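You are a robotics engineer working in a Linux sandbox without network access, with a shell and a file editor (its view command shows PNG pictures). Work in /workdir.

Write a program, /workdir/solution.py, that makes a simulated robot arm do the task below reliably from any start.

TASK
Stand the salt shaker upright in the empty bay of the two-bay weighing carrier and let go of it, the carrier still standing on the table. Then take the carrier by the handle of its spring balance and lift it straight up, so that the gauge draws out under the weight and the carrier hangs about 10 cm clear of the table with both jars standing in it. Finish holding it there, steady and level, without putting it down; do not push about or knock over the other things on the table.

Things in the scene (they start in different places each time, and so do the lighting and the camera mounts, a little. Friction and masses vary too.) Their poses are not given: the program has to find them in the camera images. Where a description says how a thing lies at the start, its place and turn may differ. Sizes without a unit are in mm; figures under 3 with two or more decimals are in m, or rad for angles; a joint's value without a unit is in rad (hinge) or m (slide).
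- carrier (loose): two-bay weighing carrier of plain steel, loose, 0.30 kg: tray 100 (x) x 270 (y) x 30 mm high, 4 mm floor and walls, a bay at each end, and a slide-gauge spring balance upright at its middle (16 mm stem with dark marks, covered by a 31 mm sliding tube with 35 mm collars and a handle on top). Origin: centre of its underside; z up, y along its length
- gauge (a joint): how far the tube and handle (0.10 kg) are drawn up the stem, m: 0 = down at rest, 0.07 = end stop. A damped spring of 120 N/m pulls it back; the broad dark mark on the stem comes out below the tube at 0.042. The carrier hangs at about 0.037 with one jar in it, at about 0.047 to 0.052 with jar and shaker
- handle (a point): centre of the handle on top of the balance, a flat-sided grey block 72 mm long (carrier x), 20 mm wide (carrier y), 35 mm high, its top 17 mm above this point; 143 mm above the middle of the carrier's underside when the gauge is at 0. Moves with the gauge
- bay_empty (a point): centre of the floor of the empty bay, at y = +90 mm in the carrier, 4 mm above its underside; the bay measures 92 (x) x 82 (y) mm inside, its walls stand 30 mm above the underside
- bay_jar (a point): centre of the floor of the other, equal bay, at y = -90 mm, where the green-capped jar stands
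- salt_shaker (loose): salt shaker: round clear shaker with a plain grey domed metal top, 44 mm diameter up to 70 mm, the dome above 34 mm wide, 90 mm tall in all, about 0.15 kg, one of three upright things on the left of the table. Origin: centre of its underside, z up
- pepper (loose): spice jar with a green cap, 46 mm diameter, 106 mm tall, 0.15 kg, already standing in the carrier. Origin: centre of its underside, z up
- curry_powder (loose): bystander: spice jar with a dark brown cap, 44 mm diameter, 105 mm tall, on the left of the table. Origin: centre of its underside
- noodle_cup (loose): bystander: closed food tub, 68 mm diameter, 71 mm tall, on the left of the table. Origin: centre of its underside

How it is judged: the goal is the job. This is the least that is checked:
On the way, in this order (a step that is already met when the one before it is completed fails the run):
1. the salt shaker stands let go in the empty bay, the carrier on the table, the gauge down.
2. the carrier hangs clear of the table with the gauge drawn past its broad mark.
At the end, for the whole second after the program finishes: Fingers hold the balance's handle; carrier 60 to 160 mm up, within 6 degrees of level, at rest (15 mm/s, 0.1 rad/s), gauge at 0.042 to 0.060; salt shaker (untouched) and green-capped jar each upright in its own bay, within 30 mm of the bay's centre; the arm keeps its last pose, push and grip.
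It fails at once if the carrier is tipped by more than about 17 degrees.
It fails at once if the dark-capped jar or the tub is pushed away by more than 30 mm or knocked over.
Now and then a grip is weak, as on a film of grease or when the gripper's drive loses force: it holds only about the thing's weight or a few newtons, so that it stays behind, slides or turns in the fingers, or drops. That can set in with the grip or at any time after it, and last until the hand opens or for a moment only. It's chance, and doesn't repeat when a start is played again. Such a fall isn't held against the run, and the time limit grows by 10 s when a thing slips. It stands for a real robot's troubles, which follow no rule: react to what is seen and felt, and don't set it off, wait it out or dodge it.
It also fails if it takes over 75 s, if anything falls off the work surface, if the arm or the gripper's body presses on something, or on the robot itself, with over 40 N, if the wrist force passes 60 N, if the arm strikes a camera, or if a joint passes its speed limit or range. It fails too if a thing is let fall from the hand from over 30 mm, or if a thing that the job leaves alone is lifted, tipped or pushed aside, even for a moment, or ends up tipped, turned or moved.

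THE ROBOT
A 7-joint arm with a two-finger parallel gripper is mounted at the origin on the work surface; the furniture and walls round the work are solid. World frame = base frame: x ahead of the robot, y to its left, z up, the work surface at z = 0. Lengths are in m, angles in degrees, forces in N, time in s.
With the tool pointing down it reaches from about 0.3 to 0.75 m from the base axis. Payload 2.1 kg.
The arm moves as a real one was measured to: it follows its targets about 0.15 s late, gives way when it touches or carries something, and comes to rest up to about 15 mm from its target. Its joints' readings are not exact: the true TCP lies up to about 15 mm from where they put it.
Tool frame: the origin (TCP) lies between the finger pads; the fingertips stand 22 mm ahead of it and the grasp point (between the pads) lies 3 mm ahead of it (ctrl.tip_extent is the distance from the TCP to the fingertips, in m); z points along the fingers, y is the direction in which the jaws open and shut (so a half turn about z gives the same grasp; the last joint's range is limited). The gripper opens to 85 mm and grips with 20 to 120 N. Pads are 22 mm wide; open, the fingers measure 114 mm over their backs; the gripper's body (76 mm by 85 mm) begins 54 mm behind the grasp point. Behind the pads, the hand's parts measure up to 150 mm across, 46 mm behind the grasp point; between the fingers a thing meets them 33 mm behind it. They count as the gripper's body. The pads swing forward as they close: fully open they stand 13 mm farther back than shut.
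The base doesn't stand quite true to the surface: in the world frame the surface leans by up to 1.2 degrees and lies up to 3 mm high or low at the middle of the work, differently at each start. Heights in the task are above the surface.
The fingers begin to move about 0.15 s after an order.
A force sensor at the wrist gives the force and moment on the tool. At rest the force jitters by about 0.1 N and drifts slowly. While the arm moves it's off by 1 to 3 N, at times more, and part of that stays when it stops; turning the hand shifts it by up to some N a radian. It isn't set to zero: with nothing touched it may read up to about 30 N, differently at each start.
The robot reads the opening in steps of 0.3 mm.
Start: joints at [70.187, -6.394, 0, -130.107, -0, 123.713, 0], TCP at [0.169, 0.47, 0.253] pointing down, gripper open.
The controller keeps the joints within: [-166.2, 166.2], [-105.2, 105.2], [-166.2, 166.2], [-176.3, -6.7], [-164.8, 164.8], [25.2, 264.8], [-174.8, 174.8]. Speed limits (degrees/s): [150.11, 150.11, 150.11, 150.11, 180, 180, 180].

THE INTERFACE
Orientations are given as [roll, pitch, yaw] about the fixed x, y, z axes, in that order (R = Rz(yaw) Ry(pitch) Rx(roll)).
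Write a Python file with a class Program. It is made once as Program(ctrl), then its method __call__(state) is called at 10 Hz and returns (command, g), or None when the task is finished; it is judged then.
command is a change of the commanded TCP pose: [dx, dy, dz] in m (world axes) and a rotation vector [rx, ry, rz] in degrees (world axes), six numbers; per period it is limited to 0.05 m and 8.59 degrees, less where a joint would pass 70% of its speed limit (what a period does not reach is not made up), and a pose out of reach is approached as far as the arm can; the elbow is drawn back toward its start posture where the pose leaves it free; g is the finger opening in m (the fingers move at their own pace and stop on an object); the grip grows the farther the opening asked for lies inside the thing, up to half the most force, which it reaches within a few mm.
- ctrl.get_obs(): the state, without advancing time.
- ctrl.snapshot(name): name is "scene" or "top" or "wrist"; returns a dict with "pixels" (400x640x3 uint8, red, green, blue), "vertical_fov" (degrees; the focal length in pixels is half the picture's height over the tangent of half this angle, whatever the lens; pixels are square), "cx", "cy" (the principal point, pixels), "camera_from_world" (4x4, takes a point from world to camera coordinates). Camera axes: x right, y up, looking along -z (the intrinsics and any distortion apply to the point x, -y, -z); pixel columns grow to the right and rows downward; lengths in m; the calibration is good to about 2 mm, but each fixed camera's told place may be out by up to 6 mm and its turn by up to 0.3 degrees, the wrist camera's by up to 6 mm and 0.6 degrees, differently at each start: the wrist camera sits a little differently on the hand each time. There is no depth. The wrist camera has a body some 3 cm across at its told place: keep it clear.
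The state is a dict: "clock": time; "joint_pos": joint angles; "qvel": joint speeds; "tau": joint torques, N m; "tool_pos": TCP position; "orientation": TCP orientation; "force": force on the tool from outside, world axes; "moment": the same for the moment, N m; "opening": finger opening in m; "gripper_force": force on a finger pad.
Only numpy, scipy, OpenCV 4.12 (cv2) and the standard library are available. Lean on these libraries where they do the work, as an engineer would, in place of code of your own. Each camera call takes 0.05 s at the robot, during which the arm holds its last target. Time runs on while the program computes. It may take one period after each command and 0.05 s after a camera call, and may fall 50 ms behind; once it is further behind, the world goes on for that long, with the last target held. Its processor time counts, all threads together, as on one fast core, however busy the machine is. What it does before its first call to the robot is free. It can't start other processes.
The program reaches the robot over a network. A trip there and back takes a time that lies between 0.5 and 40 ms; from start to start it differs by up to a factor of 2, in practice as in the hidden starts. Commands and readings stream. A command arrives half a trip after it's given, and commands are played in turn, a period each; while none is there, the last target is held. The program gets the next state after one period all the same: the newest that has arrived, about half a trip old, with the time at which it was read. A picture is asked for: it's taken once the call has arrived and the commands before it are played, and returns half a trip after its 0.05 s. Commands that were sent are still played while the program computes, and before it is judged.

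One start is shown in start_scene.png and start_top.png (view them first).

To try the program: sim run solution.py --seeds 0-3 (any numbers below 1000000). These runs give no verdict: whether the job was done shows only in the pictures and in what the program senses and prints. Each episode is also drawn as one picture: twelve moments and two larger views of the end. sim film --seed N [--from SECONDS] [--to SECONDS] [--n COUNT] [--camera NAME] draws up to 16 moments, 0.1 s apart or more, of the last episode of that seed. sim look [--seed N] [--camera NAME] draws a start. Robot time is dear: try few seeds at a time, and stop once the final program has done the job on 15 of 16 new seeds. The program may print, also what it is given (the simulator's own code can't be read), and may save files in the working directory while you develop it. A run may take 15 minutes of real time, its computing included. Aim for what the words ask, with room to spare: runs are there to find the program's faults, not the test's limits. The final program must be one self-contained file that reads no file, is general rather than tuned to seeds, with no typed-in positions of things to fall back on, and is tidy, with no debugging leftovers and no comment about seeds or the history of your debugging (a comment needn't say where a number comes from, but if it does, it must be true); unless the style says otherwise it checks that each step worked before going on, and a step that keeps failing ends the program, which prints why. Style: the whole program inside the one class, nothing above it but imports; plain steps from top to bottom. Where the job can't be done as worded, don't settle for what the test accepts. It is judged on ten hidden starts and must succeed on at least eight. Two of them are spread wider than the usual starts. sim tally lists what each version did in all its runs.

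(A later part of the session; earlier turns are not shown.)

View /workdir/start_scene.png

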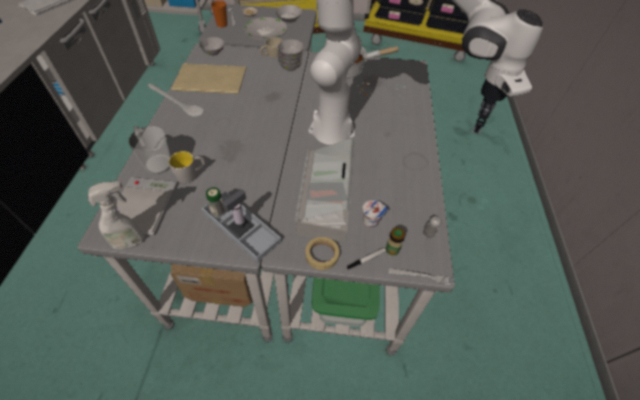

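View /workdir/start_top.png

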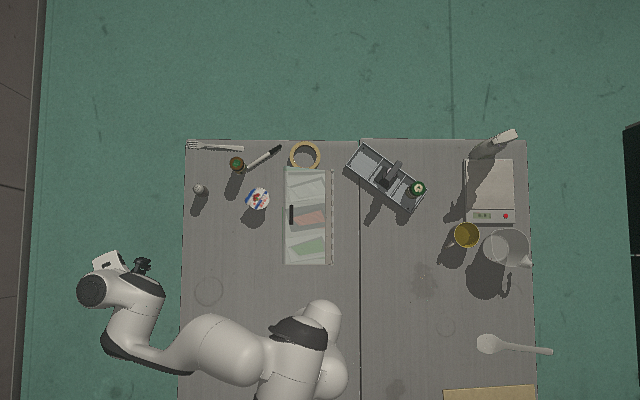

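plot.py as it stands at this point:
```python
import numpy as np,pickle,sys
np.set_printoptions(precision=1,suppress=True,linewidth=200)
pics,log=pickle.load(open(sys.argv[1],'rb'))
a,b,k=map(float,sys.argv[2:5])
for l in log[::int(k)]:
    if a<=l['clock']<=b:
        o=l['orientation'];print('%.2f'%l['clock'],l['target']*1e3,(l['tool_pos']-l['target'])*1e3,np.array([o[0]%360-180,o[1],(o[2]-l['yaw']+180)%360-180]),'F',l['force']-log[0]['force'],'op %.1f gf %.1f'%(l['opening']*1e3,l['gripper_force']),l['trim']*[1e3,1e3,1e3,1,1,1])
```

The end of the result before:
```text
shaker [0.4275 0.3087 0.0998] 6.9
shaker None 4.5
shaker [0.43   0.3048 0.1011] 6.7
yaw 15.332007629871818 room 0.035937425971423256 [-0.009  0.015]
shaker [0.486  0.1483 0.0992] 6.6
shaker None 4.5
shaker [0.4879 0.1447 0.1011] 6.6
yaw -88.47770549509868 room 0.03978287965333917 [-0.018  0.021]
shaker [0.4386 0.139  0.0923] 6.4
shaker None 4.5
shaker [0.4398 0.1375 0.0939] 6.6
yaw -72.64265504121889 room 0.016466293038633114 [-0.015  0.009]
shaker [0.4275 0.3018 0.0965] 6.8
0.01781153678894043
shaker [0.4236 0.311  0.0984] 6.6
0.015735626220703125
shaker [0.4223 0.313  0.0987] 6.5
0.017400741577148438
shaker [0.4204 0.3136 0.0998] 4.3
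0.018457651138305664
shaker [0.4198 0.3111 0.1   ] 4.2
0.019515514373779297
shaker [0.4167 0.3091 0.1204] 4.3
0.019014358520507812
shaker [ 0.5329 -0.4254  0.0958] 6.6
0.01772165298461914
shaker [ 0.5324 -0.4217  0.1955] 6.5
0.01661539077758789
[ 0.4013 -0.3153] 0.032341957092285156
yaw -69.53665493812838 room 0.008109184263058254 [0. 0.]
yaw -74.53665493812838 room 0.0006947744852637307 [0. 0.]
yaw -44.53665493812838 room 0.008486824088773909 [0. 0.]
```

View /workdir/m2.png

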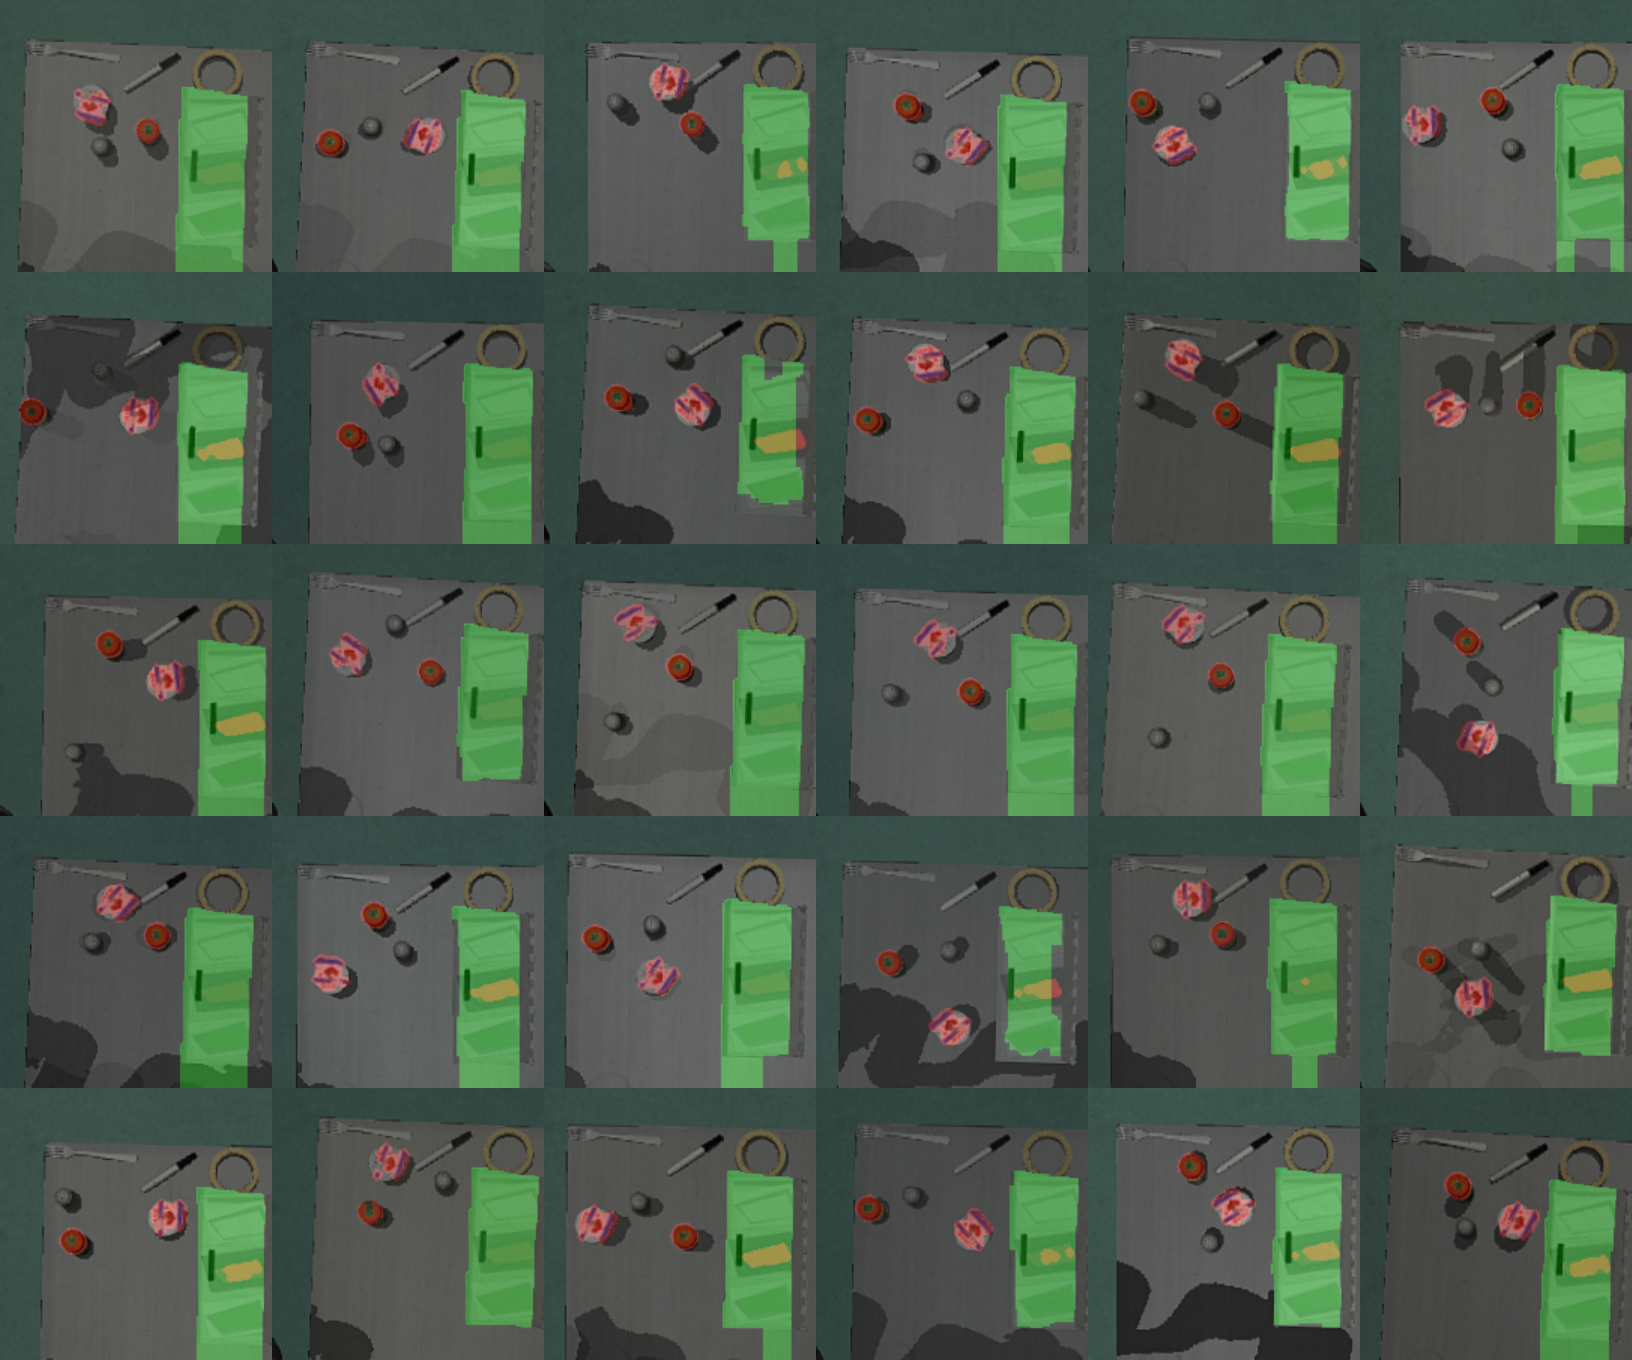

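```bash
cd /workdir; sim run dev.py --seeds 1-4
```

```text
seed 1: ran (33.18 s, 1.23 s of it while the program computed)
  peaks (forces smoothed over 0.04 s; joint_speed as a share of its limit): {'wrist_N': 8.51, 'joint_speed': 0.54}
  printed:
    carrier whole [ 0.4473 -0.3068  0.0002] [ 0.8  0.2 81.5] 0.5
    shaker [0.4849 0.1488 0.1015] 6.7
    in bay [ 0.4557 -0.058   0.0082]
    yaw -92.94327869783218 room 0.04 [-0.018  0.018]
    shaker [0.4808 0.1511 0.0928] 6.6
    shaker [0.48   0.1537 0.0923] 6.3
    shaker [0.4858 0.1559 0.109 ] 5.3
    slide 0.001637500702866463
    shaker [0.4759 0.1532 0.3412] 5.3
    slide 0.001307673415056252
    carrier end [ 0.45   -0.2961  0.0033] [ 0.1  0.6 81.7] 0.63
    shaker [ 0.3628 -0.2968  0.1481] 5.3
    slide 0.0016426420695141754
    carrier whole [ 0.4473 -0.3029  0.003 ] [ 1.2  0.8 81.9] 0.49
    shaker [ 0.3633 -0.291   0.0986] 6.3
    in bay [-0.0013 -0.0032 -0.0002]
    carrier whole [ 0.4477 -0.3026  0.002 ] [ 1.2  1.6 82.1] 0.5
    hang 0.047792530313883974 0.6985030422910512 5.825971209981802 0.47803329822514445
    hang 0.04785788655486939 0.2969303050574557 5.999390740397523 0.4838147872453598
    hang 0.04791467555979892 0.22274425252018443 5.907368495347182 0.48279958426912417
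    shaker [ 0.3624 -0.2901  0.1998] 6.5
    in bay [-0.0027 -0.0029 -0.0001]
    Holding the carrier 0.102 m up, 0.2 degrees off level; it weighs 5.9 N.
    d/r_1799214204_2221.pkl
seed 2: ran (32.09 s, 1.32 s of it while the program computed)
  peaks (forces smoothed over 0.04 s; joint_speed as a share of its limit): {'wrist_N': 7.97, 'joint_speed': 0.47}
  printed:
    carrier whole [ 0.4891 -0.3483 -0.0001] [ -0.4   0.2 -10.5] 0.57
    shaker [0.436  0.1365 0.0943] 5.9
    in bay [-0.1412  0.3762  0.0036]
    yaw -72.6149343528995 room 0.01657851636681473 [-0.009  0.009]
    shaker [0.4308 0.1399 0.092 ] 6.2
    shaker [0.4299 0.1419 0.0924] 6.4
    shaker [0.4362 0.1467 0.1114] 4.1
    slide -0.0014571388477226076
    shaker [0.4257 0.1434 0.3438] 4.0
    slide -0.0009636242294203921
    carrier end [ 0.4962 -0.3443  0.0027] [ -1.6  -0.1 -10. ] 0.67
    shaker [ 0.5135 -0.2596  0.1483] 4.1
    slide -0.0008777372357489065
    carrier whole [ 0.4918 -0.3454 -0.0013] [ -0.3  -0.1 -10.1] 0.55
    shaker [ 0.512  -0.2529  0.0922] 6.6
    in bay [0.0038 0.004  0.0001]
    carrier whole [ 0.492  -0.3443 -0.0012] [-0.4 -0.  -9.9] 0.52
    hang 0.04911536707248983 0.33499245304887587 7.546804971774017 0.49918659111574226
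    hang 0.049166092293959573 0.08207411785244194 7.762674228512176 0.49578475316994386
    hang 0.04906518832988156 0.10543825266819797 7.744827947425551 0.49308437320673065
    shaker [ 0.5123 -0.2507  0.1945] 6.5
    in bay [0.0042 0.0031 0.0006]
    Holding the carrier 0.102 m up, 0.1 degrees off level; it weighs 7.7 N.
    d/r_1799214204_2224.pkl
seed 3: ran (33.36 s, 1.23 s of it while the program computed)
  peaks (forces smoothed over 0.04 s; joint_speed as a share of its limit): {'wrist_N': 7.88, 'joint_speed': 0.43}
  printed:
    carrier whole [ 0.4158 -0.3397 -0.0003] [  -0.2   -0.  -125.8] 0.44
    shaker [0.4597 0.1252 0.0978] 6.0
    in bay [-0.4028 -0.3268  0.0032]
    yaw -84.76193789196336 room 0.02810823608511415 [-0.015  0.003]
    shaker [0.4533 0.1288 0.0903] 6.6
    shaker [0.453  0.1312 0.0902] 6.5
    shaker [0.4597 0.1331 0.1046] 6.3
    slide 0.002384929627092986
    shaker [0.4496 0.1309 0.3406] 6.3
    slide 0.0022967976935090763
    carrier end [ 0.4153 -0.3331  0.0037] [  -0.2   -0.  -125.2] 0.5
    shaker [ 0.4936 -0.3965  0.1454] 6.3
    slide 0.0028558390727172374
    carrier whole [ 0.4153 -0.3353 -0.0017] [   0.9   -0.5 -125.5] 0.48
    shaker [ 0.4836 -0.3819  0.1031] 6.1
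    in bay [-0.0009 -0.0057  0.0094]
    carrier whole [ 0.4168 -0.3339 -0.0017] [   0.9   -0.5 -125.4] 0.45
    hang 0.05063307503566216 0.037763884553137755 8.602089807256643 0.41745075265683573
    hang 0.05141875599047152 0.44787539331921844 8.532126705883199 0.43013217643089974
    hang 0.051139338756826774 0.5021210218920302 8.530450648870024 0.43200261850486554
    shaker [ 0.4851 -0.3813  0.1977] 6.3
    in bay [ 0.0006 -0.0045  0.0043]
    Holding the carrier 0.100 m up, 0.5 degrees off level; it weighs 8.5 N.
    d/r_1799214204_2225.pkl
seed 4: ran (32.45 s, 1.14 s of it while the program computed)
  peaks (forces smoothed over 0.04 s; joint_speed as a share of its limit): {'wrist_N': 7.67, 'joint_speed': 0.46}
  printed:
    carrier whole [ 0.456  -0.3366  0.0038] [  0.5  -0.1 -76.4] 0.53
    shaker [0.5313 0.2378 0.0963] 6.2
    in bay [-0.5403  0.1195 -0.0026]
    yaw -70.88595265059823 room 0.03666679595223789 [-0.021  0.015]
    shaker [0.5267 0.2404 0.0931] 6.3
    shaker [0.5257 0.2427 0.0929] 6.4
    shaker [0.5341 0.2483 0.1108] 6.4
    slide -0.00039813857438371
    shaker [0.5242 0.2445 0.3426] 5.9
    slide -0.00021534029856997913
    carrier end [ 0.4584 -0.3327  0.0065] [ -1.2  -0.3 -75.8] 0.7
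    shaker [ 0.5502 -0.3195  0.1529] 6.2
    slide 0.00048196009679799326
    carrier whole [ 0.457  -0.3337  0.006 ] [ -1.7  -1.3 -76.4] 0.56
    shaker [ 0.5455 -0.3109  0.1001] 6.3
    in bay [ 0.0008 -0.0014  0.0028]
    carrier whole [ 0.4586 -0.3324  0.006 ] [ -1.4  -1.4 -75.9] 0.55
    hang 0.049522225188506054 0.43167485183844456 7.785032082773785 0.502915250605758
    hang 0.04987966186902103 0.06415812092818467 8.169363261322395 0.5076474658194778
    hang 0.049894067770813746 0.06409960333073704 8.201293100112524 0.5094679996353053
    shaker [ 0.5457 -0.3082  0.1981] 6.4
    in bay [ 0.0028  0.0011 -0.0011]
    Holding the carrier 0.101 m up, 0.1 degrees off level; it weighs 8.2 N.
    d/r_1799214204_2226.pkl
seed 1 drawn, picture: /workdir/pics/film_10_1.png
seed 2 drawn, picture: /workdir/pics/film_10_2.png
seed 3 drawn, picture: /workdir/pics/film_10_3.png
seed 4 drawn, picture: /workdir/pics/film_10_4.png
4 run
```

View /workdir/pics/film_10_3.png

```bash
cd /workdir; python3 plot.py d/r_1799214204_2225.pkl 7 22 1 | cut -c1-150; sim film --seed 3 --from 9 --to 13 --n 4 --camera scene
```

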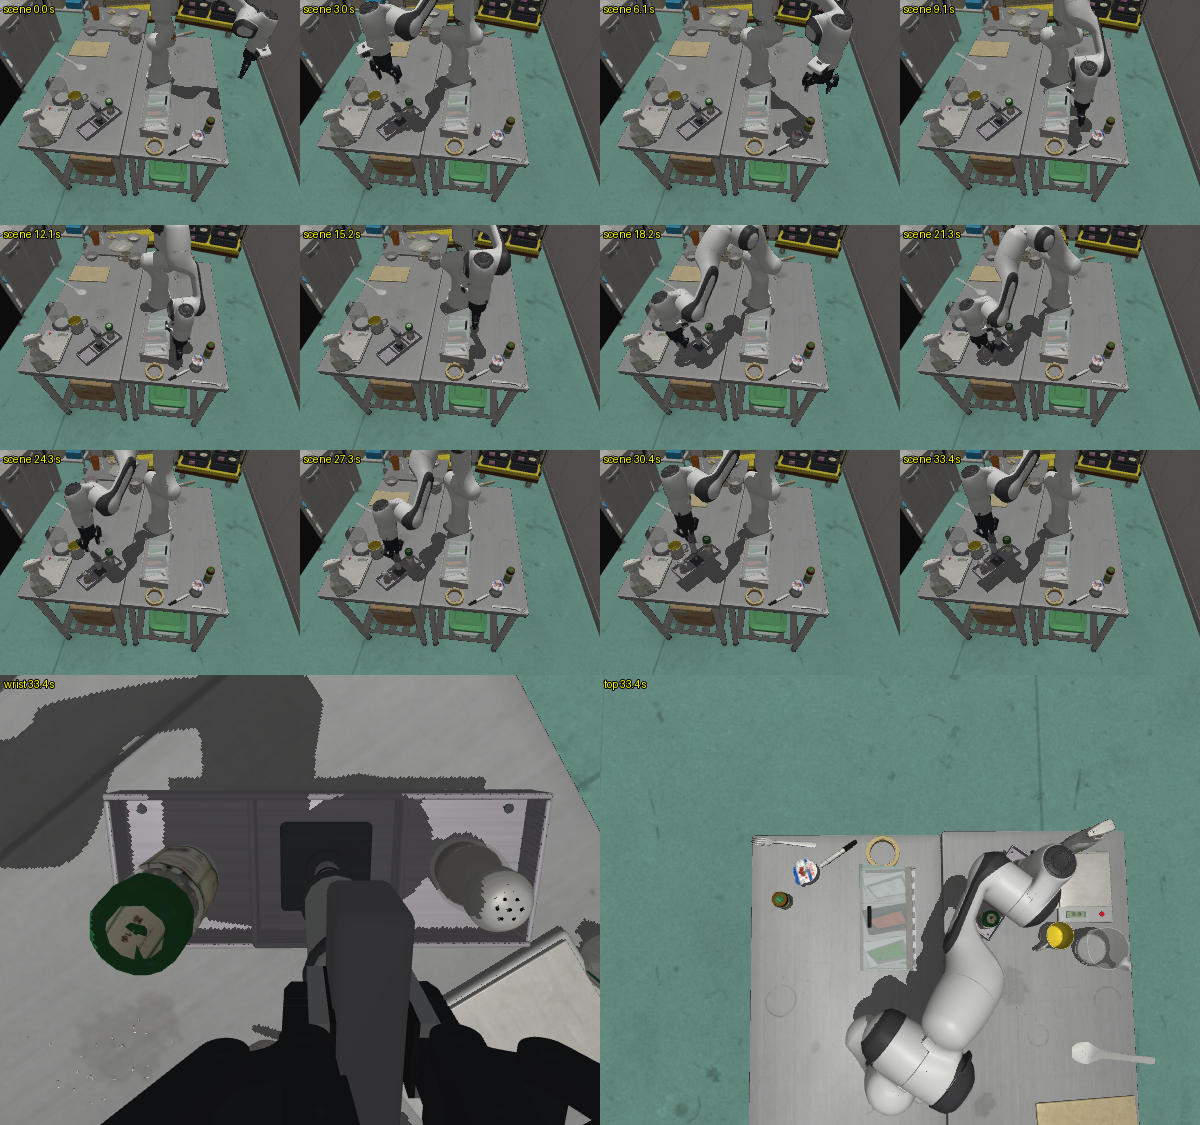

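```text
7.09 [452.8 158.8 296.2] [-3.  36.3 16.8] [-1.5  1.2 23.4] F [ 1.3 -0.2  0. ] op 85.1 gf 0.0 [ 2.5 -0.5  1.6  0.   0.  -1.3]
7.19 [455.1 147.9 290.9] [-2.5 33.5 15.6] [-1.7  1.  22.1] F [-0.2 -1.2 -0.5] op 85.1 gf 0.0 [ 2.5 -0.5  1.6  0.   0.  -1.3]
7.29 [457.  138.6 286.5] [-2.2 29.7 14. ] [-1.8  0.8 19.9] F [-0.6 -1.2 -0.5] op 85.1 gf 0.0 [ 2.5 -0.5  1.6  0.   0.  -1.3]
7.39 [458.4 131.5 283. ] [-1.6 24.9 11.8] [-1.9  0.6 17. ] F [-0.7 -1.1 -1. ] op 85.1 gf 0.0 [ 2.5 -0.5  1.6  0.   0.  -1.3]
7.49 [459.4 126.9 280.8] [-0.7 19.1  8.9] [-1.9  0.4 13.4] F [ 0.5 -0.9  0.2] op 85.1 gf 0.0 [ 2.5 -0.5  1.6  0.   0.  -1.3]
7.59 [459.7 125.2 280. ] [ 0.4 12.1  5.5] [-1.9  0.3  8.9] F [-0.5 -0.8 -0.4] op 85.1 gf 0.0 [ 2.5 -0.5  1.6  0.   0.  -1.3]
7.69 [459.7 125.2 273.8] [1.4 5.8 8.7] [-1.9  0.2  4.7] F [-0.8 -1.4 -0.6] op 85.1 gf 0.0 [ 2.5 -0.5  1.6  0.   0.  -1.3]
7.79 [459.7 125.2 257.8] [ 1.9  2.4 23.1] [-1.9  0.1  2. ] F [-0.8 -1.6 -0.2] op 85.1 gf 0.0 [ 1.9 -1.   1.5  0.  -0.3 -1.6]
7.89 [459.7 125.2 235.8] [ 1.9  1.6 43.3] [-1.8  0.1  0.7] F [-0.4 -1.1  1. ] op 85.1 gf 0.0 [ 1.3 -1.5  1.5  0.  -0.6 -1.6]
7.99 [459.7 125.2 212. ] [ 0.8  1.  60.8] [-1.6  0.1  0. ] F [-1.  -0.6  1.6] op 85.1 gf 0.0 [ 1.1 -1.8  1.5  0.  -0.8 -1.6]
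8.09 [459.7 125.2 190. ] [-1.5 -0.4 67.3] [-1.3  0.1 -0.3] F [ 0.1 -0.4  1.6] op 85.1 gf 0.0 [ 1.5 -1.6  1.5  0.  -1.  -1.6]
8.19 [459.7 125.2 174. ] [-3.7 -1.9 60. ] [-1.1  0.  -0.5] F [-1.  -1.6  0.3] op 85.1 gf 0.0 [ 2.7 -1.1  1.5  0.  -1.2 -1.6]
8.29 [459.7 125.2 167.8] [-4.8 -3.  40.5] [-0.9 -0.  -0.5] F [-1.3 -0.4  0.9] op 85.1 gf 0.0 [ 4.1 -0.2  1.5  0.  -1.3 -1.6]
8.39 [459.7 125.2 167.8] [-4.3 -3.  18.1] [-0.7  0.  -0.6] F [-1.5 -2.2  0.2] op 85.1 gf 0.0 [ 5.4  0.7  1.5  0.1 -1.4 -1.6]
8.49 [459.7 125.2 167.8] [-2.2 -1.9  3.1] [-0.6  0.  -0.6] F [-0.4 -1.3 -1.6] op 85.1 gf 0.0 [ 6.1  1.3  1.5  0.1 -1.5 -1.4]
8.59 [459.7 125.2 167.8] [ 0.2 -0.3 -3. ] [-0.3  0.1 -0.6] F [-0.  -0.7 -1.1] op 85.1 gf 0.0 [ 6.   1.4  2.4  0.1 -1.5 -1.3]
8.69 [459.7 125.2 167.8] [ 1.5  0.9 -2.9] [-0.   0.1 -0.5] F [-0.6 -0.6 -0. ] op 85.1 gf 0.0 [ 5.6  1.1  3.3  0.1 -1.5 -1.1]
8.79 [459.7 125.2 167.8] [ 2.6  1.7 -1.8] [ 0.2  0.1 -0.4] F [-0.6 -0.6 -0.2] op 85.1 gf 0.0 [ 4.8  0.6  3.9  0.1 -1.5 -1. ]
8.89 [459.2 125.5 163.2] [3.8 1.6 3.5] [ 0.3  0.1 -0.4] F [-0.3 -0.7 -0.4] op 85.1 gf 0.0 [ 3.8  0.   4.2  0.1 -1.5 -0.9]
9.07 [458.1 126.2 151.6] [ 5.5  0.5 16.2] [ 0.4  0.1 -0.4] F [-0.4 -0.5 -0.3] op 85.1 gf 0.0 [ 2.6 -0.4  4.2  0.  -1.4 -0.8]
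9.18 [456.5 127.  136.5] [ 6.9 -0.4 31.2] [ 0.4  0.1 -0.4] F [-0.4 -0.8  0.1] op 85.1 gf 0.0 [ 1.4 -0.8  4.1  0.  -1.4 -0.7]
9.28 [455.  127.9 121.5] [ 6.1 -1.8 43.7] [ 0.2  0.  -0.3] F [-0.5 -1.1  0.7] op 85.1 gf 0.0 [ 0.7 -0.9  4.1  0.  -1.4 -0.7]
9.38 [453.8 128.5 109.9] [ 2.8 -2.9 46.1] [-0.  -0.  -0.2] F [-1.3 -0.5  1.3] op 85.1 gf 0.0 [ 0.9 -0.6  4.1  0.  -1.4 -0.7]
9.47 [453.3 128.8 105.3] [-1.3 -3.1 35.5] [-0.1 -0.1  0. ] F [-0.8 -1.6  0.7] op 85.1 gf 0.0 [ 2.1 -0.1  4.1  0.  -1.4 -0.7]
9.57 [453.3 128.8 105.3] [-4.2 -2.4 19.1] [-0.2 -0.   0.2] F [-0.7 -1.4  0.3] op 85.1 gf 0.0 [ 3.6  0.5  3.6  0.  -1.4 -0.7]
9.68 [453.3 128.8 105.3] [-4.3 -1.2  6.8] [-0.2  0.   0.2] F [-0.5 -1.3 -0.4] op 85.1 gf 0.0 [ 5.   0.8  2.6  0.1 -1.4 -0.8]
9.78 [453.3 128.8 105.3] [-3.2 -0.4  0.7] [-0.1  0.1  0.2] F [-0.6 -0.6 -0.8] op 85.1 gf 0.0 [ 5.9  0.9  2.3  0.1 -1.4 -0.8]
9.88 [453.3 128.8 105.3] [-1.8 -0.1  0.3] [0.1 0.1 0.2] F [-0.9 -1.1 -0.1] op 85.1 gf 0.0 [ 6.5  1.   2.2  0.1 -1.4 -0.9]
9.97 [453.3 128.8 105.3] [0.1 0.2 1.7] [0.3 0.1 0.1] F [-0.5 -0.9 -0.3] op 85.1 gf 0.0 [ 6.5  0.9  1.7  0.1 -1.4 -0.9]
10.07 [453.3 128.9 103. ] [1.2 0.3 4.8] [0.5 0.1 0.1] F [-0.3 -0.4 -0.4] op 85.1 gf 0.0 [ 6.1  0.8  1.   0.1 -1.4 -1. ]
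10.26 [453.3 129.3  97. ] [ 1.4 -0.2 10.9] [0.5 0.1 0. ] F [-0.5 -1.  -0.2] op 85.1 gf 0.0 [ 5.7  0.7  0.3  0.1 -1.4 -1. ]
10.36 [453.2 129.7  88.7] [ 1.3 -0.7 18.7] [ 0.4  0.1 -0. ] F [-0.7 -1.1 -0.1] op 85.1 gf 0.0 [ 5.3  0.6 -0.2  0.  -1.4 -1. ]
10.46 [453.1 130.3  79.8] [ 1.  -1.2 25.3] [ 0.3  0.1 -0. ] F [-1.3 -1.1  0.4] op 85.1 gf 0.0 [ 5.1  0.6 -0.7  0.  -1.3 -1. ]
10.56 [453.1 130.7  71.6] [ 0.8 -1.3 27.7] [ 0.2  0.  -0. ] F [-0.5 -0.3  0.6] op 85.1 gf 0.0 [ 4.9  0.7 -1.   0.  -1.3 -1. ]
10.66 [453.  131.1  65.6] [ 0.5 -1.2 24.5] [ 0.   0.  -0.1] F [-0.8 -0.8 -0.4] op 85.1 gf 0.0 [ 4.8  0.7 -1.2  0.  -1.3 -1. ]
10.76 [453.  131.2  63.2] [ 0.1 -0.8 16.2] [-0.1  0.  -0.1] F [-0.4 -0.4 -1.1] op 85.1 gf 0.0 [ 4.8  0.7 -1.5  0.  -1.3 -1. ]
10.86 [453.  131.2  63.2] [-0.4 -0.3  6.4] [-0.1  0.  -0.1] F [ 0.  -0.3 -0.6] op 85.1 gf 0.0 [ 4.9  0.7 -1.7  0.  -1.3 -0.9]
10.96 [453.  131.2  63.2] [-0.5  0.  -0.4] [-0.1  0.  -0.1] F [-0.7 -0.7 -0.7] op 85.1 gf 0.0 [ 5.1  0.7 -1.3  0.  -1.3 -0.9]
11.06 [453.  131.2  63.2] [-0.3  0.2 -3.2] [-0.1  0.  -0.1] F [-0.7 -0.7 -0.4] op 85.1 gf 0.0 [ 5.2  0.7 -0.3  0.  -1.3 -0.9]
11.16 [453.  131.2  63.2] [ 0.2  0.3 -3.2] [ 0.   0.1 -0.1] F [-0.5 -0.8 -0.2] op 85.1 gf 0.0 [ 5.2  0.6  0.6  0.  -1.3 -0.9]
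11.26 [453.  131.2  63.2] [ 0.7  0.4 -2.9] [ 0.1  0.  -0.1] F [-0.5 -0.8 -0.3] op 85.1 gf 0.0 [ 4.9  0.5  1.5  0.  -1.3 -0.9]
11.36 [453.  131.2  63.2] [ 1.3  0.4 -2.6] [ 0.2  0.  -0.1] F [-0.6 -0.7 -0.2] op 85.1 gf 0.0 [ 4.6  0.3  2.3  0.  -1.3 -0.8]
11.46 [453.  131.2  63.2] [ 1.8  0.5 -2.3] [ 0.2  0.  -0.1] F [-0.7 -0.9 -0.4] op 85.1 gf 0.0 [ 4.   0.2  2.9  0.  -1.3 -0.8]
11.56 [453.  131.2  63.2] [ 2.   0.5 -2.2] [ 0.2  0.  -0.1] F [-0.6 -0.8 -0.5] op 85.1 gf 0.0 [ 3.4  0.   3.6  0.  -1.3 -0.8]
11.66 [453.  131.2  63.2] [ 2.1  0.5 -2. ] [ 0.3  0.  -0.1] F [-0.6 -0.8 -0.3] op 85.1 gf 0.0 [ 2.8 -0.1  4.2  0.  -1.3 -0.8]
11.76 [453.  131.2  63.2] [ 2.4  0.6 -1.5] [ 0.3  0.  -0.1] F [-0.6 -0.8 -0.5] op 85.1 gf 0.0 [ 2.1 -0.3  4.6  0.  -1.3 -0.8]
11.86 [453.  131.2  63.2] [ 2.7  0.7 -0.8] [ 0.4  0.  -0.1] F [-0.5 -0.8 -0.7] op 85.1 gf 0.0 [ 2.1 -0.3  4.6  0.  -1.3 -0.8]
11.96 [453.  131.2  63.2] [ 3.1  0.8 -0.2] [ 0.5  0.  -0. ] F [-0.4 -0.5 -0.6] op 85.1 gf 0.0 [ 2.1 -0.3  4.6  0.  -1.3 -0.8]
12.06 [453.  131.2  63.2] [3.3 0.9 0.2] [ 0.5  0.  -0. ] F [-0.5 -0.8 -0.4] op 82.7 gf 0.0 [ 2.1 -0.3  4.6  0.  -1.3 -0.8]
12.16 [453.  131.2  63.2] [3.4 0.9 0.3] [ 0.5  0.  -0. ] F [-0.6 -0.8 -0.5] op 69.5 gf 0.0 [ 2.1 -0.3  4.6  0.  -1.3 -0.8]
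12.26 [453.  131.2  63.2] [3.4 0.8 0.3] [ 0.5  0.  -0. ] F [-0.4 -0.8 -0.2] op 54.9 gf 0.0 [ 2.1 -0.3  4.6  0.  -1.3 -0.8]
12.36 [453.  131.2  63.2] [3.3 0.8 0.3] [ 0.5 -0.  -0. ] F [-1.  -0.9  0.5] op 39.7 gf 0.4 [ 2.1 -0.3  4.6  0.  -1.3 -0.8]
12.46 [453.  131.2  63.2] [4.  1.1 1.8] [ 0.7  0.  -0. ] F [-0.2 -0.8 -1.5] op 34.9 gf 59.2 [ 2.1 -0.3  4.6  0.  -1.3 -0.8]
12.56 [453.  131.2  68.4] [ 3.3  0.8 -3.8] [ 0.6 -0.  -0. ] F [-4.1 -1.3 10.6] op 34.9 gf 60.3 [ 1.1 -0.5  4.2  0.  -1.3 -0.8]
12.66 [453.  131.2  78. ] [  4.1   1.  -11.8] [ 0.8  0.  -0. ] F [-0.2 -0.8 -1.6] op 34.6 gf 59.1 [-0.1 -0.8  3.6 -0.  -1.2 -0.8]
12.76 [453.  131.2  83.2] [  3.5   0.8 -17.4] [ 0.8 -0.  -0. ] F [-0.8 -0.9 -2.3] op 34.6 gf 59.1 [-1.2 -1.1  3.6 -0.  -1.1 -0.8]
12.86 [453.  131.2  83.2] [  4.2   1.  -16.1] [ 0.9  0.  -0. ] F [-1.  -0.8 -3.3] op 34.6 gf 59.1 [-2.4 -1.3  4.1 -0.  -1.  -0.8]
12.96 [453.  131.2  83.2] [  6.2   1.5 -10.7] [1.4 0.1 0. ] F [ 0.4 -0.6 -2.4] op 34.6 gf 59.1 [-4.3 -1.8  5.9 -0.1 -0.7 -0.8]
13.06 [453.  131.2  87.7] [ 6.2  1.4 -8.9] [1.5 0.  0. ] F [-0.1 -0.9 -1.3] op 34.6 gf 59.1 [-6.2 -2.2  7.2 -0.1 -0.7 -0.8]
13.24 [453.  131.2 100. ] [  2.1   0.2 -16.6] [ 1.2 -0.1  0. ] F [-0.8 -1.  -1.9] op 34.6 gf 59.1 [-6.8 -2.3  7.2 -0.1 -0.6 -0.8]
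13.34 [453.  131.2 118.7] [  0.8  -0.2 -34.5] [ 1.1 -0.1  0. ] F [-0.7 -0.8 -2.1] op 34.6 gf 59.1 [-7.1 -2.2  7.2 -0.1 -0.4 -0.8]
13.44 [453.  131.2 142. ] [  0.3  -0.5 -53.9] [ 1.1 -0.2  0. ] F [-0.2 -0.7 -3.3] op 34.6 gf 59.1 [-7.2 -2.1  7.2 -0.1 -0.2 -0.8]
13.54 [453.  131.2 168.5] [  0.1  -0.8 -69.5] [ 1.  -0.2  0. ] F [-1.8 -1.4 -5.2] op 34.6 gf 59.1 [-7.2 -1.8  7.2 -0.  -0.1 -0.8]
13.64 [453.  131.2 196.6] [  1.3  -1.  -77.7] [ 1.  -0.4  0. ] F [ 0.1 -1.4 -3.5] op 34.6 gf 59.1 [-7.6 -1.5  7.2  0.   0.1 -0.8]
13.74 [453.  131.2 224.7] [  2.8  -1.  -78.9] [ 1.1 -0.6  0. ] F [-0.4 -1.7 -2.1] op 34.6 gf 59.1 [-8.4 -1.3  7.2  0.1  0.2 -0.8]
13.84 [453.  131.2 251.2] [  3.1  -1.3 -75. ] [ 1.1 -0.7  0. ] F [-0.6 -1.6 -2.6] op 34.6 gf 59.1 [-9.4 -0.9  7.2  0.2  0.4 -0.8]
13.94 [453.  131.2 274.6] [  1.8  -1.9 -67.6] [ 1.1 -0.9 -0. ] F [-1.1 -0.7 -2.1] op 34.6 gf 59.2 [-9.9 -0.3  7.2  0.3  0.6 -0.8]
14.04 [453.  131.2 293.2] [ -0.3  -2.4 -57. ] [ 1.1 -1.  -0.1] F [-2.   0.7 -1.1] op 34.6 gf 59.2 [-9.8  0.4  7.2  0.4  0.8 -0.8]
14.14 [453.  131.2 305.5] [ -2.5  -2.6 -42.7] [ 1.  -1.  -0.2] F [-2.5 -0.7 -1.1] op 34.6 gf 59.2 [-9.   1.2  7.2  0.6  0.9 -0.8]
14.24 [453.  131.2 310. ] [ -4.2  -2.4 -24.5] [ 1.  -0.9 -0.3] F [-1.1 -1.2 -2.4] op 34.6 gf 59.2 [-7.8  1.9  7.2  0.7  1.1 -0.8]
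14.34 [453.  131.2 310. ] [-4.9 -2.  -7.2] [ 0.8 -0.8 -0.4] F [-0.3 -1.  -1.8] op 34.6 gf 59.2 [-6.3  2.5  7.1  0.8  1.2 -0.8]
14.44 [453.  131.2 310. ] [-4.7 -1.5  2.9] [ 0.7 -0.7 -0.5] F [-0.6 -0.5 -1.3] op 34.6 gf 59.2 [-4.9  3.   5.9  0.9  1.3 -0.6]
14.54 [453.2 128.  310. ] [-4.8  1.9  5.9] [ 0.5 -0.6  0.1] F [-0.6 -0.7 -1.5] op 34.6 gf 59.2 [-3.5  3.4  4.1  0.9  1.3 -0.4]
14.72 [453.8 119.  310. ] [-5.4 11.   2.7] [ 0.  -0.5  1.9] F [-0.8 -0.8 -1.9] op 34.6 gf 59.1 [-2.2  3.7  3.5  0.9  1.3 -0.3]
14.82 [454.8 104.6 310. ] [-5.7 25.   1. ] [-0.2 -0.5  5. ] F [-0.6 -0.5 -1.9] op 34.6 gf 59.1 [-2.2  3.7  3.5  0.9  1.3 -0.3]
14.93 [456.1  85.6 310. ] [-5.7 40.8 -0.2] [-0.4 -0.4  8.7] F [-1.  -0.1 -2.1] op 34.6 gf 59.1 [-2.2  3.7  3.5  0.9  1.3 -0.3]
15.03 [457.7  62.3 310. ] [-5.  55.4 -0.7] [-0.5 -0.2 12.5] F [-1.3 -0.4 -2.6] op 34.6 gf 59.1 [-2.2  3.7  3.5  0.9  1.3 -0.3]
15.12 [459.6  35.6 310. ] [-3.3 66.8 -0.7] [-0.6  0.  15.7] F [ 0.1  0.5 -1.2] op 34.6 gf 59.1 [-2.2  3.7  3.5  0.9  1.3 -0.3]
15.22 [461.6   5.9 310. ] [-1.9 75.8 -1. ] [-0.8  0.3 18.2] F [-1.6 -0.2 -2.2] op 34.6 gf 59.1 [-2.2  3.7  3.5  0.9  1.3 -0.3]
15.32 [463.8 -26.2 310. ] [-1.3 83.4 -1.4] [-1.1  0.5 20.2] F [-0.7  0.1 -2.1] op 34.6 gf 59.1 [-2.2  3.7  3.5  0.9  1.3 -0.3]
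15.43 [466.2 -60.  310. ] [-1.5 89.4 -1.8] [-1.3  0.6 21.8] F [-0.1  0.8 -1.6] op 34.6 gf 59.1 [-2.2  3.7  3.5  0.9  1.3 -0.3]
15.53 [468.6 -95.1 310. ] [-3.  93.2 -2.1] [-1.3  0.5 23. ] F [ 0.8 -0.1 -2.1] op 34.6 gf 59.1 [-2.2  3.7  3.5  0.9  1.3 -0.3]
15.62 [ 471.  -130.7  310. ] [-6.4 95.7 -1.9] [-1.3  0.4 23.9] F [ 0.9  0.1 -1.9] op 34.6 gf 59.1 [-2.2  3.7  3.5  0.9  1.3 -0.3]
15.72 [ 473.5 -166.3  310. ] [-10.   97.1  -0.3] [-1.2  0.5 24.4] F [ 0.1 -0.8 -1.7] op 34.6 gf 59.1 [-2.2  3.7  3.5  0.9  1.3 -0.3]
15.82 [ 475.9 -201.3  310. ] [-12.5  97.4   1.5] [-1.   0.5 24.5] F [-1.4 -0.2 -3.7] op 34.6 gf 59.1 [-2.2  3.7  3.5  0.9  1.3 -0.3]
15.93 [ 478.2 -235.1  310. ] [-13.8  96.3   2.3] [-0.9  0.5 24.2] F [-0.6 -1.5 -2.5] op 34.6 gf 59.1 [-2.2  3.7  3.5  0.9  1.3 -0.3]
16.02 [ 480.4 -267.2  310. ] [-14.2  93.    2.1] [-0.7  0.3 23.5] F [-1.1 -1.6 -2.8] op 34.6 gf 59.1 [-2.2  3.7  3.5  0.9  1.3 -0.3]
16.12 [ 482.5 -296.9  310. ] [-14.2  87.3   1.6] [-0.4  0.  22.5] F [-1.5 -0.6 -3.2] op 34.6 gf 59.1 [-2.2  3.7  3.5  0.9  1.3 -0.3]
16.23 [ 484.3 -323.7  310. ] [-13.8  79.2   1.1] [ 0.2 -0.3 21.1] F [ 1.2 -1.5 -0.7] op 34.6 gf 59.1 [-2.2  3.7  3.5  0.9  1.3 -0.3]
16.32 [ 485.9 -346.9  310. ] [-13.7  70.4   0.7] [ 0.6 -0.5 19.3] F [-0.4 -1.2 -2.2] op 34.6 gf 59.1 [-2.2  3.7  3.5  0.9  1.3 -0.3]
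16.43 [ 487.2 -366.   310. ] [-13.3  60.9   0.5] [ 0.8 -0.5 17.1] F [-2.7 -0.9 -2. ] op 34.6 gf 59.1 [-2.2  3.7  3.5  0.9  1.3 -0.3]
16.52 [ 488.2 -380.3  310. ] [-12.5  49.9   0.4] [ 0.8 -0.6 14.4] F [-1.3 -1.6 -2.4] op 34.6 gf 59.1 [-2.2  3.7  3.5  0.9  1.3 -0.3]
16.62 [ 488.8 -389.4  310. ] [-11.3  37.3   0.1] [ 0.9 -0.7 11.3] F [-1.2  0.2 -1.1] op 34.6 gf 59.1 [-2.2  3.7  3.5  0.9  1.3 -0.3]
16.73 [ 489.1 -392.5  310. ] [-9.7 23.  -0.4] [ 0.8 -0.8  7.9] F [-0.5 -1.3 -1.5] op 34.6 gf 59.1 [-2.2  3.7  3.5  0.9  1.3 -0.3]
16.82 [ 489.1 -392.5  304.7] [-8.  10.1  4.3] [ 0.8 -1.   4.7] F [-0.1 -0.6 -3.2] op 34.6 gf 59.1 [-2.2  3.7  3.5  0.9  1.3 -0.3]
16.93 [ 489.1 -392.5  290.4] [-6.6  2.1 18.1] [ 0.8 -1.2  2.7] F [-0.8  0.3 -1.8] op 34.6 gf 59.1 [-0.2  3.5  3.8  1.   1.1 -0.7]
17.02 [ 489.1 -392.5  269.3] [-5.4 -0.6 37.9] [ 0.8 -1.4  1.7] F [-0.3 -0.8 -1.1] op 34.6 gf 59.2 [ 1.4  3.7  3.8  1.   0.9 -0.7]
17.12 [ 489.1 -392.5  243.6] [-4.4  0.8 58.5] [ 0.6 -1.8  1.3] F [-0.3 -0.2 -1. ] op 34.6 gf 59.2 [ 2.7  3.5  3.8  1.   0.6 -0.7]
17.23 [ 489.1 -392.5  215.7] [-4.5  3.6 74. ] [ 0.1 -2.7  1. ] F [ 0.1 -0.2 -0.6] op 34.6 gf 59.2 [ 4.1  2.4  3.8  0.9  0.2 -0.7]
17.32 [ 489.1 -392.5  187.8] [-3.8  4.5 79.6] [-0.2 -3.2  0.9] F [ 0.2 -1.  -1.1] op 34.6 gf 59.2 [ 5.2  1.   3.8  0.7 -0.2 -0.7]
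17.43 [ 489.1 -392.5  162.1] [-2.7  3.6 75.8] [-0.3 -3.3  0.6] F [-1.1 -0.8 -2.2] op 34.6 gf 59.2 [ 6.  -0.   3.8  0.5 -0.7 -0.7]
17.52 [ 489.1 -392.5  141. ] [-1.7  2.3 65.7] [-0.3 -3.1  0.3] F [-1.3 -0.4 -2.6] op 34.6 gf 59.2 [ 6.5 -0.7  3.8  0.4 -1.1 -0.7]
17.62 [ 489.1 -392.5  126.7] [-0.9  1.2 51.1] [-0.2 -2.7  0. ] F [-1.3 -0.3 -2.6] op 34.6 gf 59.1 [ 6.8 -1.1  3.8  0.2 -1.5 -0.7]
17.73 [ 489.1 -392.5  121.4] [-0.3  0.4 31.6] [-0.1 -2.2 -0.3] F [ 1.  -0.3 -1.5] op 34.6 gf 59.1 [ 6.9 -1.2  3.8  0.1 -1.8 -0.7]
17.82 [ 489.1 -392.5  121.4] [ 0.2 -0.3 12.4] [-0.  -1.7 -0.5] F [-1.6  1.3 -3.4] op 34.6 gf 59.1 [ 6.8 -1.1  3.8 -0.  -2.  -0.7]
17.93 [ 489.1 -392.5  121.4] [ 1.  -1.   0.4] [ 0.  -1.2 -0.6] F [-0.4  0.2 -3.4] op 34.6 gf 59.1 [ 6.5 -0.8  4.3 -0.1 -2.2 -0.6]
18.02 [ 489.1 -392.5  121.4] [ 2.  -1.8 -3.2] [ 0.1 -0.8 -0.7] F [-0.9 -0.1 -2.6] op 34.6 gf 59.1 [ 5.9 -0.3  5.2 -0.1 -2.2 -0.3]
18.12 [ 489.1 -392.5  121.4] [ 3.4 -2.8 -2.7] [ 0.  -0.4 -0.7] F [-0.7 -0.5 -1.8] op 34.6 gf 59.2 [ 4.9  0.6  6.  -0.1 -2.2 -0.1]
18.23 [ 489.1 -391.4  115.3] [ 4.1 -4.1  4.3] [-0.1 -0.2 -0.8] F [-0.3 -0.2 -1.8] op 34.6 gf 59.2 [ 3.6  1.4  6.6 -0.1 -2.2  0.1]
18.56 [ 489.1 -388.8  101.8] [ 4.7 -5.4 19.9] [-0.4  0.1 -0.8] F [-0.4 -0.2 -2.2] op 34.6 gf 59.2 [ 2.2  2.   6.5 -0.1 -2.1  0.3]
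18.66 [ 489.  -386.3   88.3] [ 4.1 -6.9 32.1] [-0.5  0.  -0.8] F [-0.5  0.  -1.3] op 34.6 gf 59.2 [ 1.   2.4  6.5 -0.2 -2.1  0.3]
18.76 [ 489.  -385.2   82.2] [ 2.2 -4.8 32.8] [-0.6 -0.  -0.7] F [-0.6 -0.6 -1.3] op 34.6 gf 59.2 [ 0.4  2.3  6.5 -0.3 -2.1  0.3]
18.86 [ 489.  -385.2   82.2] [-1.2  0.5 22. ] [-0.8 -0.1 -0.6] F [-0.9  0.4 -1.1] op 34.6 gf 59.2 [ 0.7  1.4  6.5 -0.4 -2.1  0.3]
18.96 [ 489.  -385.2   82.2] [-3.6  4.6  9.1] [-0.7 -0.1 -0.4] F [-0.3  0.9 -2. ] op 34.6 gf 59.2 [ 1.8 -0.1  5.2 -0.5 -2.   0.4]
19.06 [ 489.  -385.2   82.2] [-3.7  5.6  1.3] [-0.7  0.  -0.4] F [-0.3  0.1 -3. ] op 34.6 gf 59.1 [ 2.9 -1.8  4.8 -0.5 -2.   0.5]
19.16 [ 489.  -385.2   82.2] [-2.9  4.5  0.2] [-0.6  0.3 -0.4] F [-0.5  0.2 -2.2] op 34.6 gf 59.2 [ 3.8 -3.1  4.8 -0.5 -2.   0.6]
19.26 [ 489.  -385.2   80.5] [-2.2  3.2  2.6] [-0.6  0.5 -0.5] F [-0.8 -0.1 -1.6] op 34.6 gf 59.2 [ 3.8 -3.1  4.8 -0.5 -2.   0.6]
19.36 [ 489.  -385.2   78.8] [-1.8  2.   5.1] [-0.6  0.6 -0.5] F [-0.8 -0.5 -1.8] op 34.6 gf 59.2 [ 3.8 -3.1  4.8 -0.5 -2.   0.6]
19.46 [ 489.  -385.2   77.1] [-1.5  1.4  7.3] [-0.6  0.7 -0.4] F [-0.5 -0.2 -1.8] op 34.6 gf 59.2 [ 3.8 -3.1  4.8 -0.5 -2.   0.6]
19.56 [ 489.  -385.2   75.4] [-1.6  1.6  8.4] [-0.7  0.7 -0.4] F [-0.2  0.  -1.9] op 34.6 gf 59.2 [ 3.8 -3.1  4.8 -0.5 -2.   0.6]
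19.66 [ 489.  -385.2   73.7] [-1.8  1.9  8.6] [-0.7  0.6 -0.3] F [-0.5 -0.1 -1.5] op 34.6 gf 59.2 [ 3.8 -3.1  4.8 -0.5 -2.   0.6]
19.76 [ 489.  -385.2   72. ] [-1.8  2.   8.3] [-0.7  0.6 -0.2] F [-0.2 -0.3 -1.6] op 34.6 gf 59.2 [ 3.8 -3.1  4.8 -0.5 -2.   0.6]
19.86 [ 489.  -385.2   70.3] [-1.8  2.   7.9] [-0.7  0.6 -0.2] F [-0.2 -0.1 -1.8] op 34.6 gf 59.2 [ 3.8 -3.1  4.8 -0.5 -2.   0.6]
19.96 [ 489.  -385.2   68.6] [-1.9  1.9  7.8] [-0.7  0.6 -0.1] F [-1.  -0.1 -1.6] op 34.6 gf 59.2 [ 3.8 -3.1  4.8 -0.5 -2.   0.6]
20.06 [ 489.  -385.2   66.9] [-1.9  1.9  7.9] [-0.7  0.6 -0. ] F [-0.8  0.2 -1.9] op 34.6 gf 59.2 [ 3.8 -3.1  4.8 -0.5 -2.   0.6]
20.16 [ 489.  -385.2   65.2] [-1.9  1.9  8. ] [-0.7  0.6  0. ] F [-0.7 -0.2 -2.1] op 34.6 gf 59.2 [ 3.8 -3.1  4.8 -0.5 -2.   0.6]
20.26 [ 489.  -385.2   63.5] [-1.9  1.9  8.1] [-0.7  0.6  0.1] F [-0.6 -0.4 -1.9] op 34.6 gf 59.2 [ 3.8 -3.1  4.8 -0.5 -2.   0.6]
20.36 [ 489.  -385.2   61.8] [-1.9  1.8  8.1] [-0.8  0.6  0.1] F [-0.9  0.2 -1.9] op 34.6 gf 59.2 [ 3.8 -3.1  4.8 -0.5 -2.   0.6]
20.46 [ 489.  -385.2   60.1] [-1.8  1.7  8.8] [-0.7  0.6  0.2] F [-0.4 -0.1 -0.5] op 34.6 gf 59.3 [ 3.8 -3.1  4.8 -0.5 -2.   0.6]
20.56 [ 489.  -385.2   63.1] [-1.7  1.6  5.8] [-0.8  0.7  0.2] F [-1.1  0.5  1.2] op 34.6 gf 59.7 [ 3.8 -3.1  4.8 -0.5 -2.   0.6]
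20.66 [ 489.  -385.2   63.1] [-1.7  1.5  5.7] [-0.8  0.7  0.3] F [-1.5  0.4  2.8] op 34.6 gf 59.9 [ 3.8 -3.1  4.8 -0.5 -2.   0.6]
20.76 [ 489.  -385.2   63.1] [-1.6  1.4  5.6] [-0.8  0.7  0.3] F [-1.  -0.2 -1.4] op 37.0 gf 3.8 [ 3.8 -3.1  4.8 -0.5 -2.   0.6]
20.86 [ 489.  -385.2   63.1] [-1.5  1.4  5.2] [-0.8  0.7  0.4] F [-0.6 -0.3 -0.3] op 51.5 gf 0.0 [ 3.8 -3.1  4.8 -0.5 -2.   0.6]
20.96 [ 489.  -385.2   63.1] [-1.4  1.3  5.1] [-0.7  0.8  0.4] F [-0.5 -0.  -0.1] op 66.1 gf 0.0 [ 3.8 -3.1  4.8 -0.5 -2.   0.6]
21.06 [ 489.  -385.2   63.1] [-1.3  1.3  5.1] [-0.7  0.8  0.5] F [-0.6 -0.  -0.3] op 74.9 gf 0.0 [ 3.8 -3.1  4.8 -0.5 -2.   0.6]
21.16 [ 489.  -385.2   68.8] [-1.4  1.3 -0.6] [-0.8  0.8  0.5] F [-0.6 -0.1 -0.2] op 74.9 gf 0.0 [ 4.2 -3.5  3.2 -0.5 -2.   0.4]
21.26 [ 489.  -385.2   84. ] [ -1.4   1.3 -15.8] [-0.8  0.8  0.6] F [-0.6 -0.  -0.1] op 74.9 gf 0.0 [ 4.6 -3.9  2.1 -0.6 -1.9  0.3]
21.36 [ 489.  -385.2  106. ] [ -0.9   0.9 -37.4] [-0.7  0.8  0.6] F [-1.   0.4 -0.5] op 74.9 gf 0.0 [ 4.9 -4.2  2.1 -0.6 -1.7  0.3]
21.46 [ 489.  -385.2  132.2] [  2.   -1.6 -60.1] [-0.5  1.2  0.7] F [-1.   0.8 -0.8] op 74.9 gf 0.0 [ 4.3 -3.7  2.1 -0.7 -1.5  0.3]
21.56 [ 489.  -385.2  159.6] [  7.9  -6.3 -76.5] [-0.1  2.2  0.9] F [-1.4  0.5 -1.3] op 74.9 gf 0.0 [ 1.9 -1.8  2.1 -0.6 -1.2  0.3]
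21.66 [ 489.  -385.2  185.8] [ 12.   -9.1 -81.2] [0.2 2.7 1.2] F [-1.2 -0.4 -1. ] op 74.9 gf 0.0 [-1.7  0.9  2.1 -0.4 -0.9  0.3]
21.76 [ 489.  -385.2  207.8] [ 12.9  -9.1 -73.6] [0.2 2.7 1.3] F [ 1.   0.1 -0.4] op 74.9 gf 0.0 [-5.6  3.7  2.1 -0.3 -0.5  0.3]
21.86 [ 489.  -385.2  223. ] [ 10.3  -6.6 -56.9] [0.1 2.4 1.3] F [ 0.7 -0.3  0.2] op 74.9 gf 0.0 [-8.7  5.7  2.1 -0.2 -0.1  0.3]
21.96 [ 489.  -385.2  228.7] [  5.1  -2.5 -34.1] [-0.1  1.9  1.4] F [-1.1  1.   0.7] op 74.9 gf 0.0 [-10.2   6.4   2.1  -0.1   0.1   0.3]
picture: /workdir/pics/part_0_3.png
```

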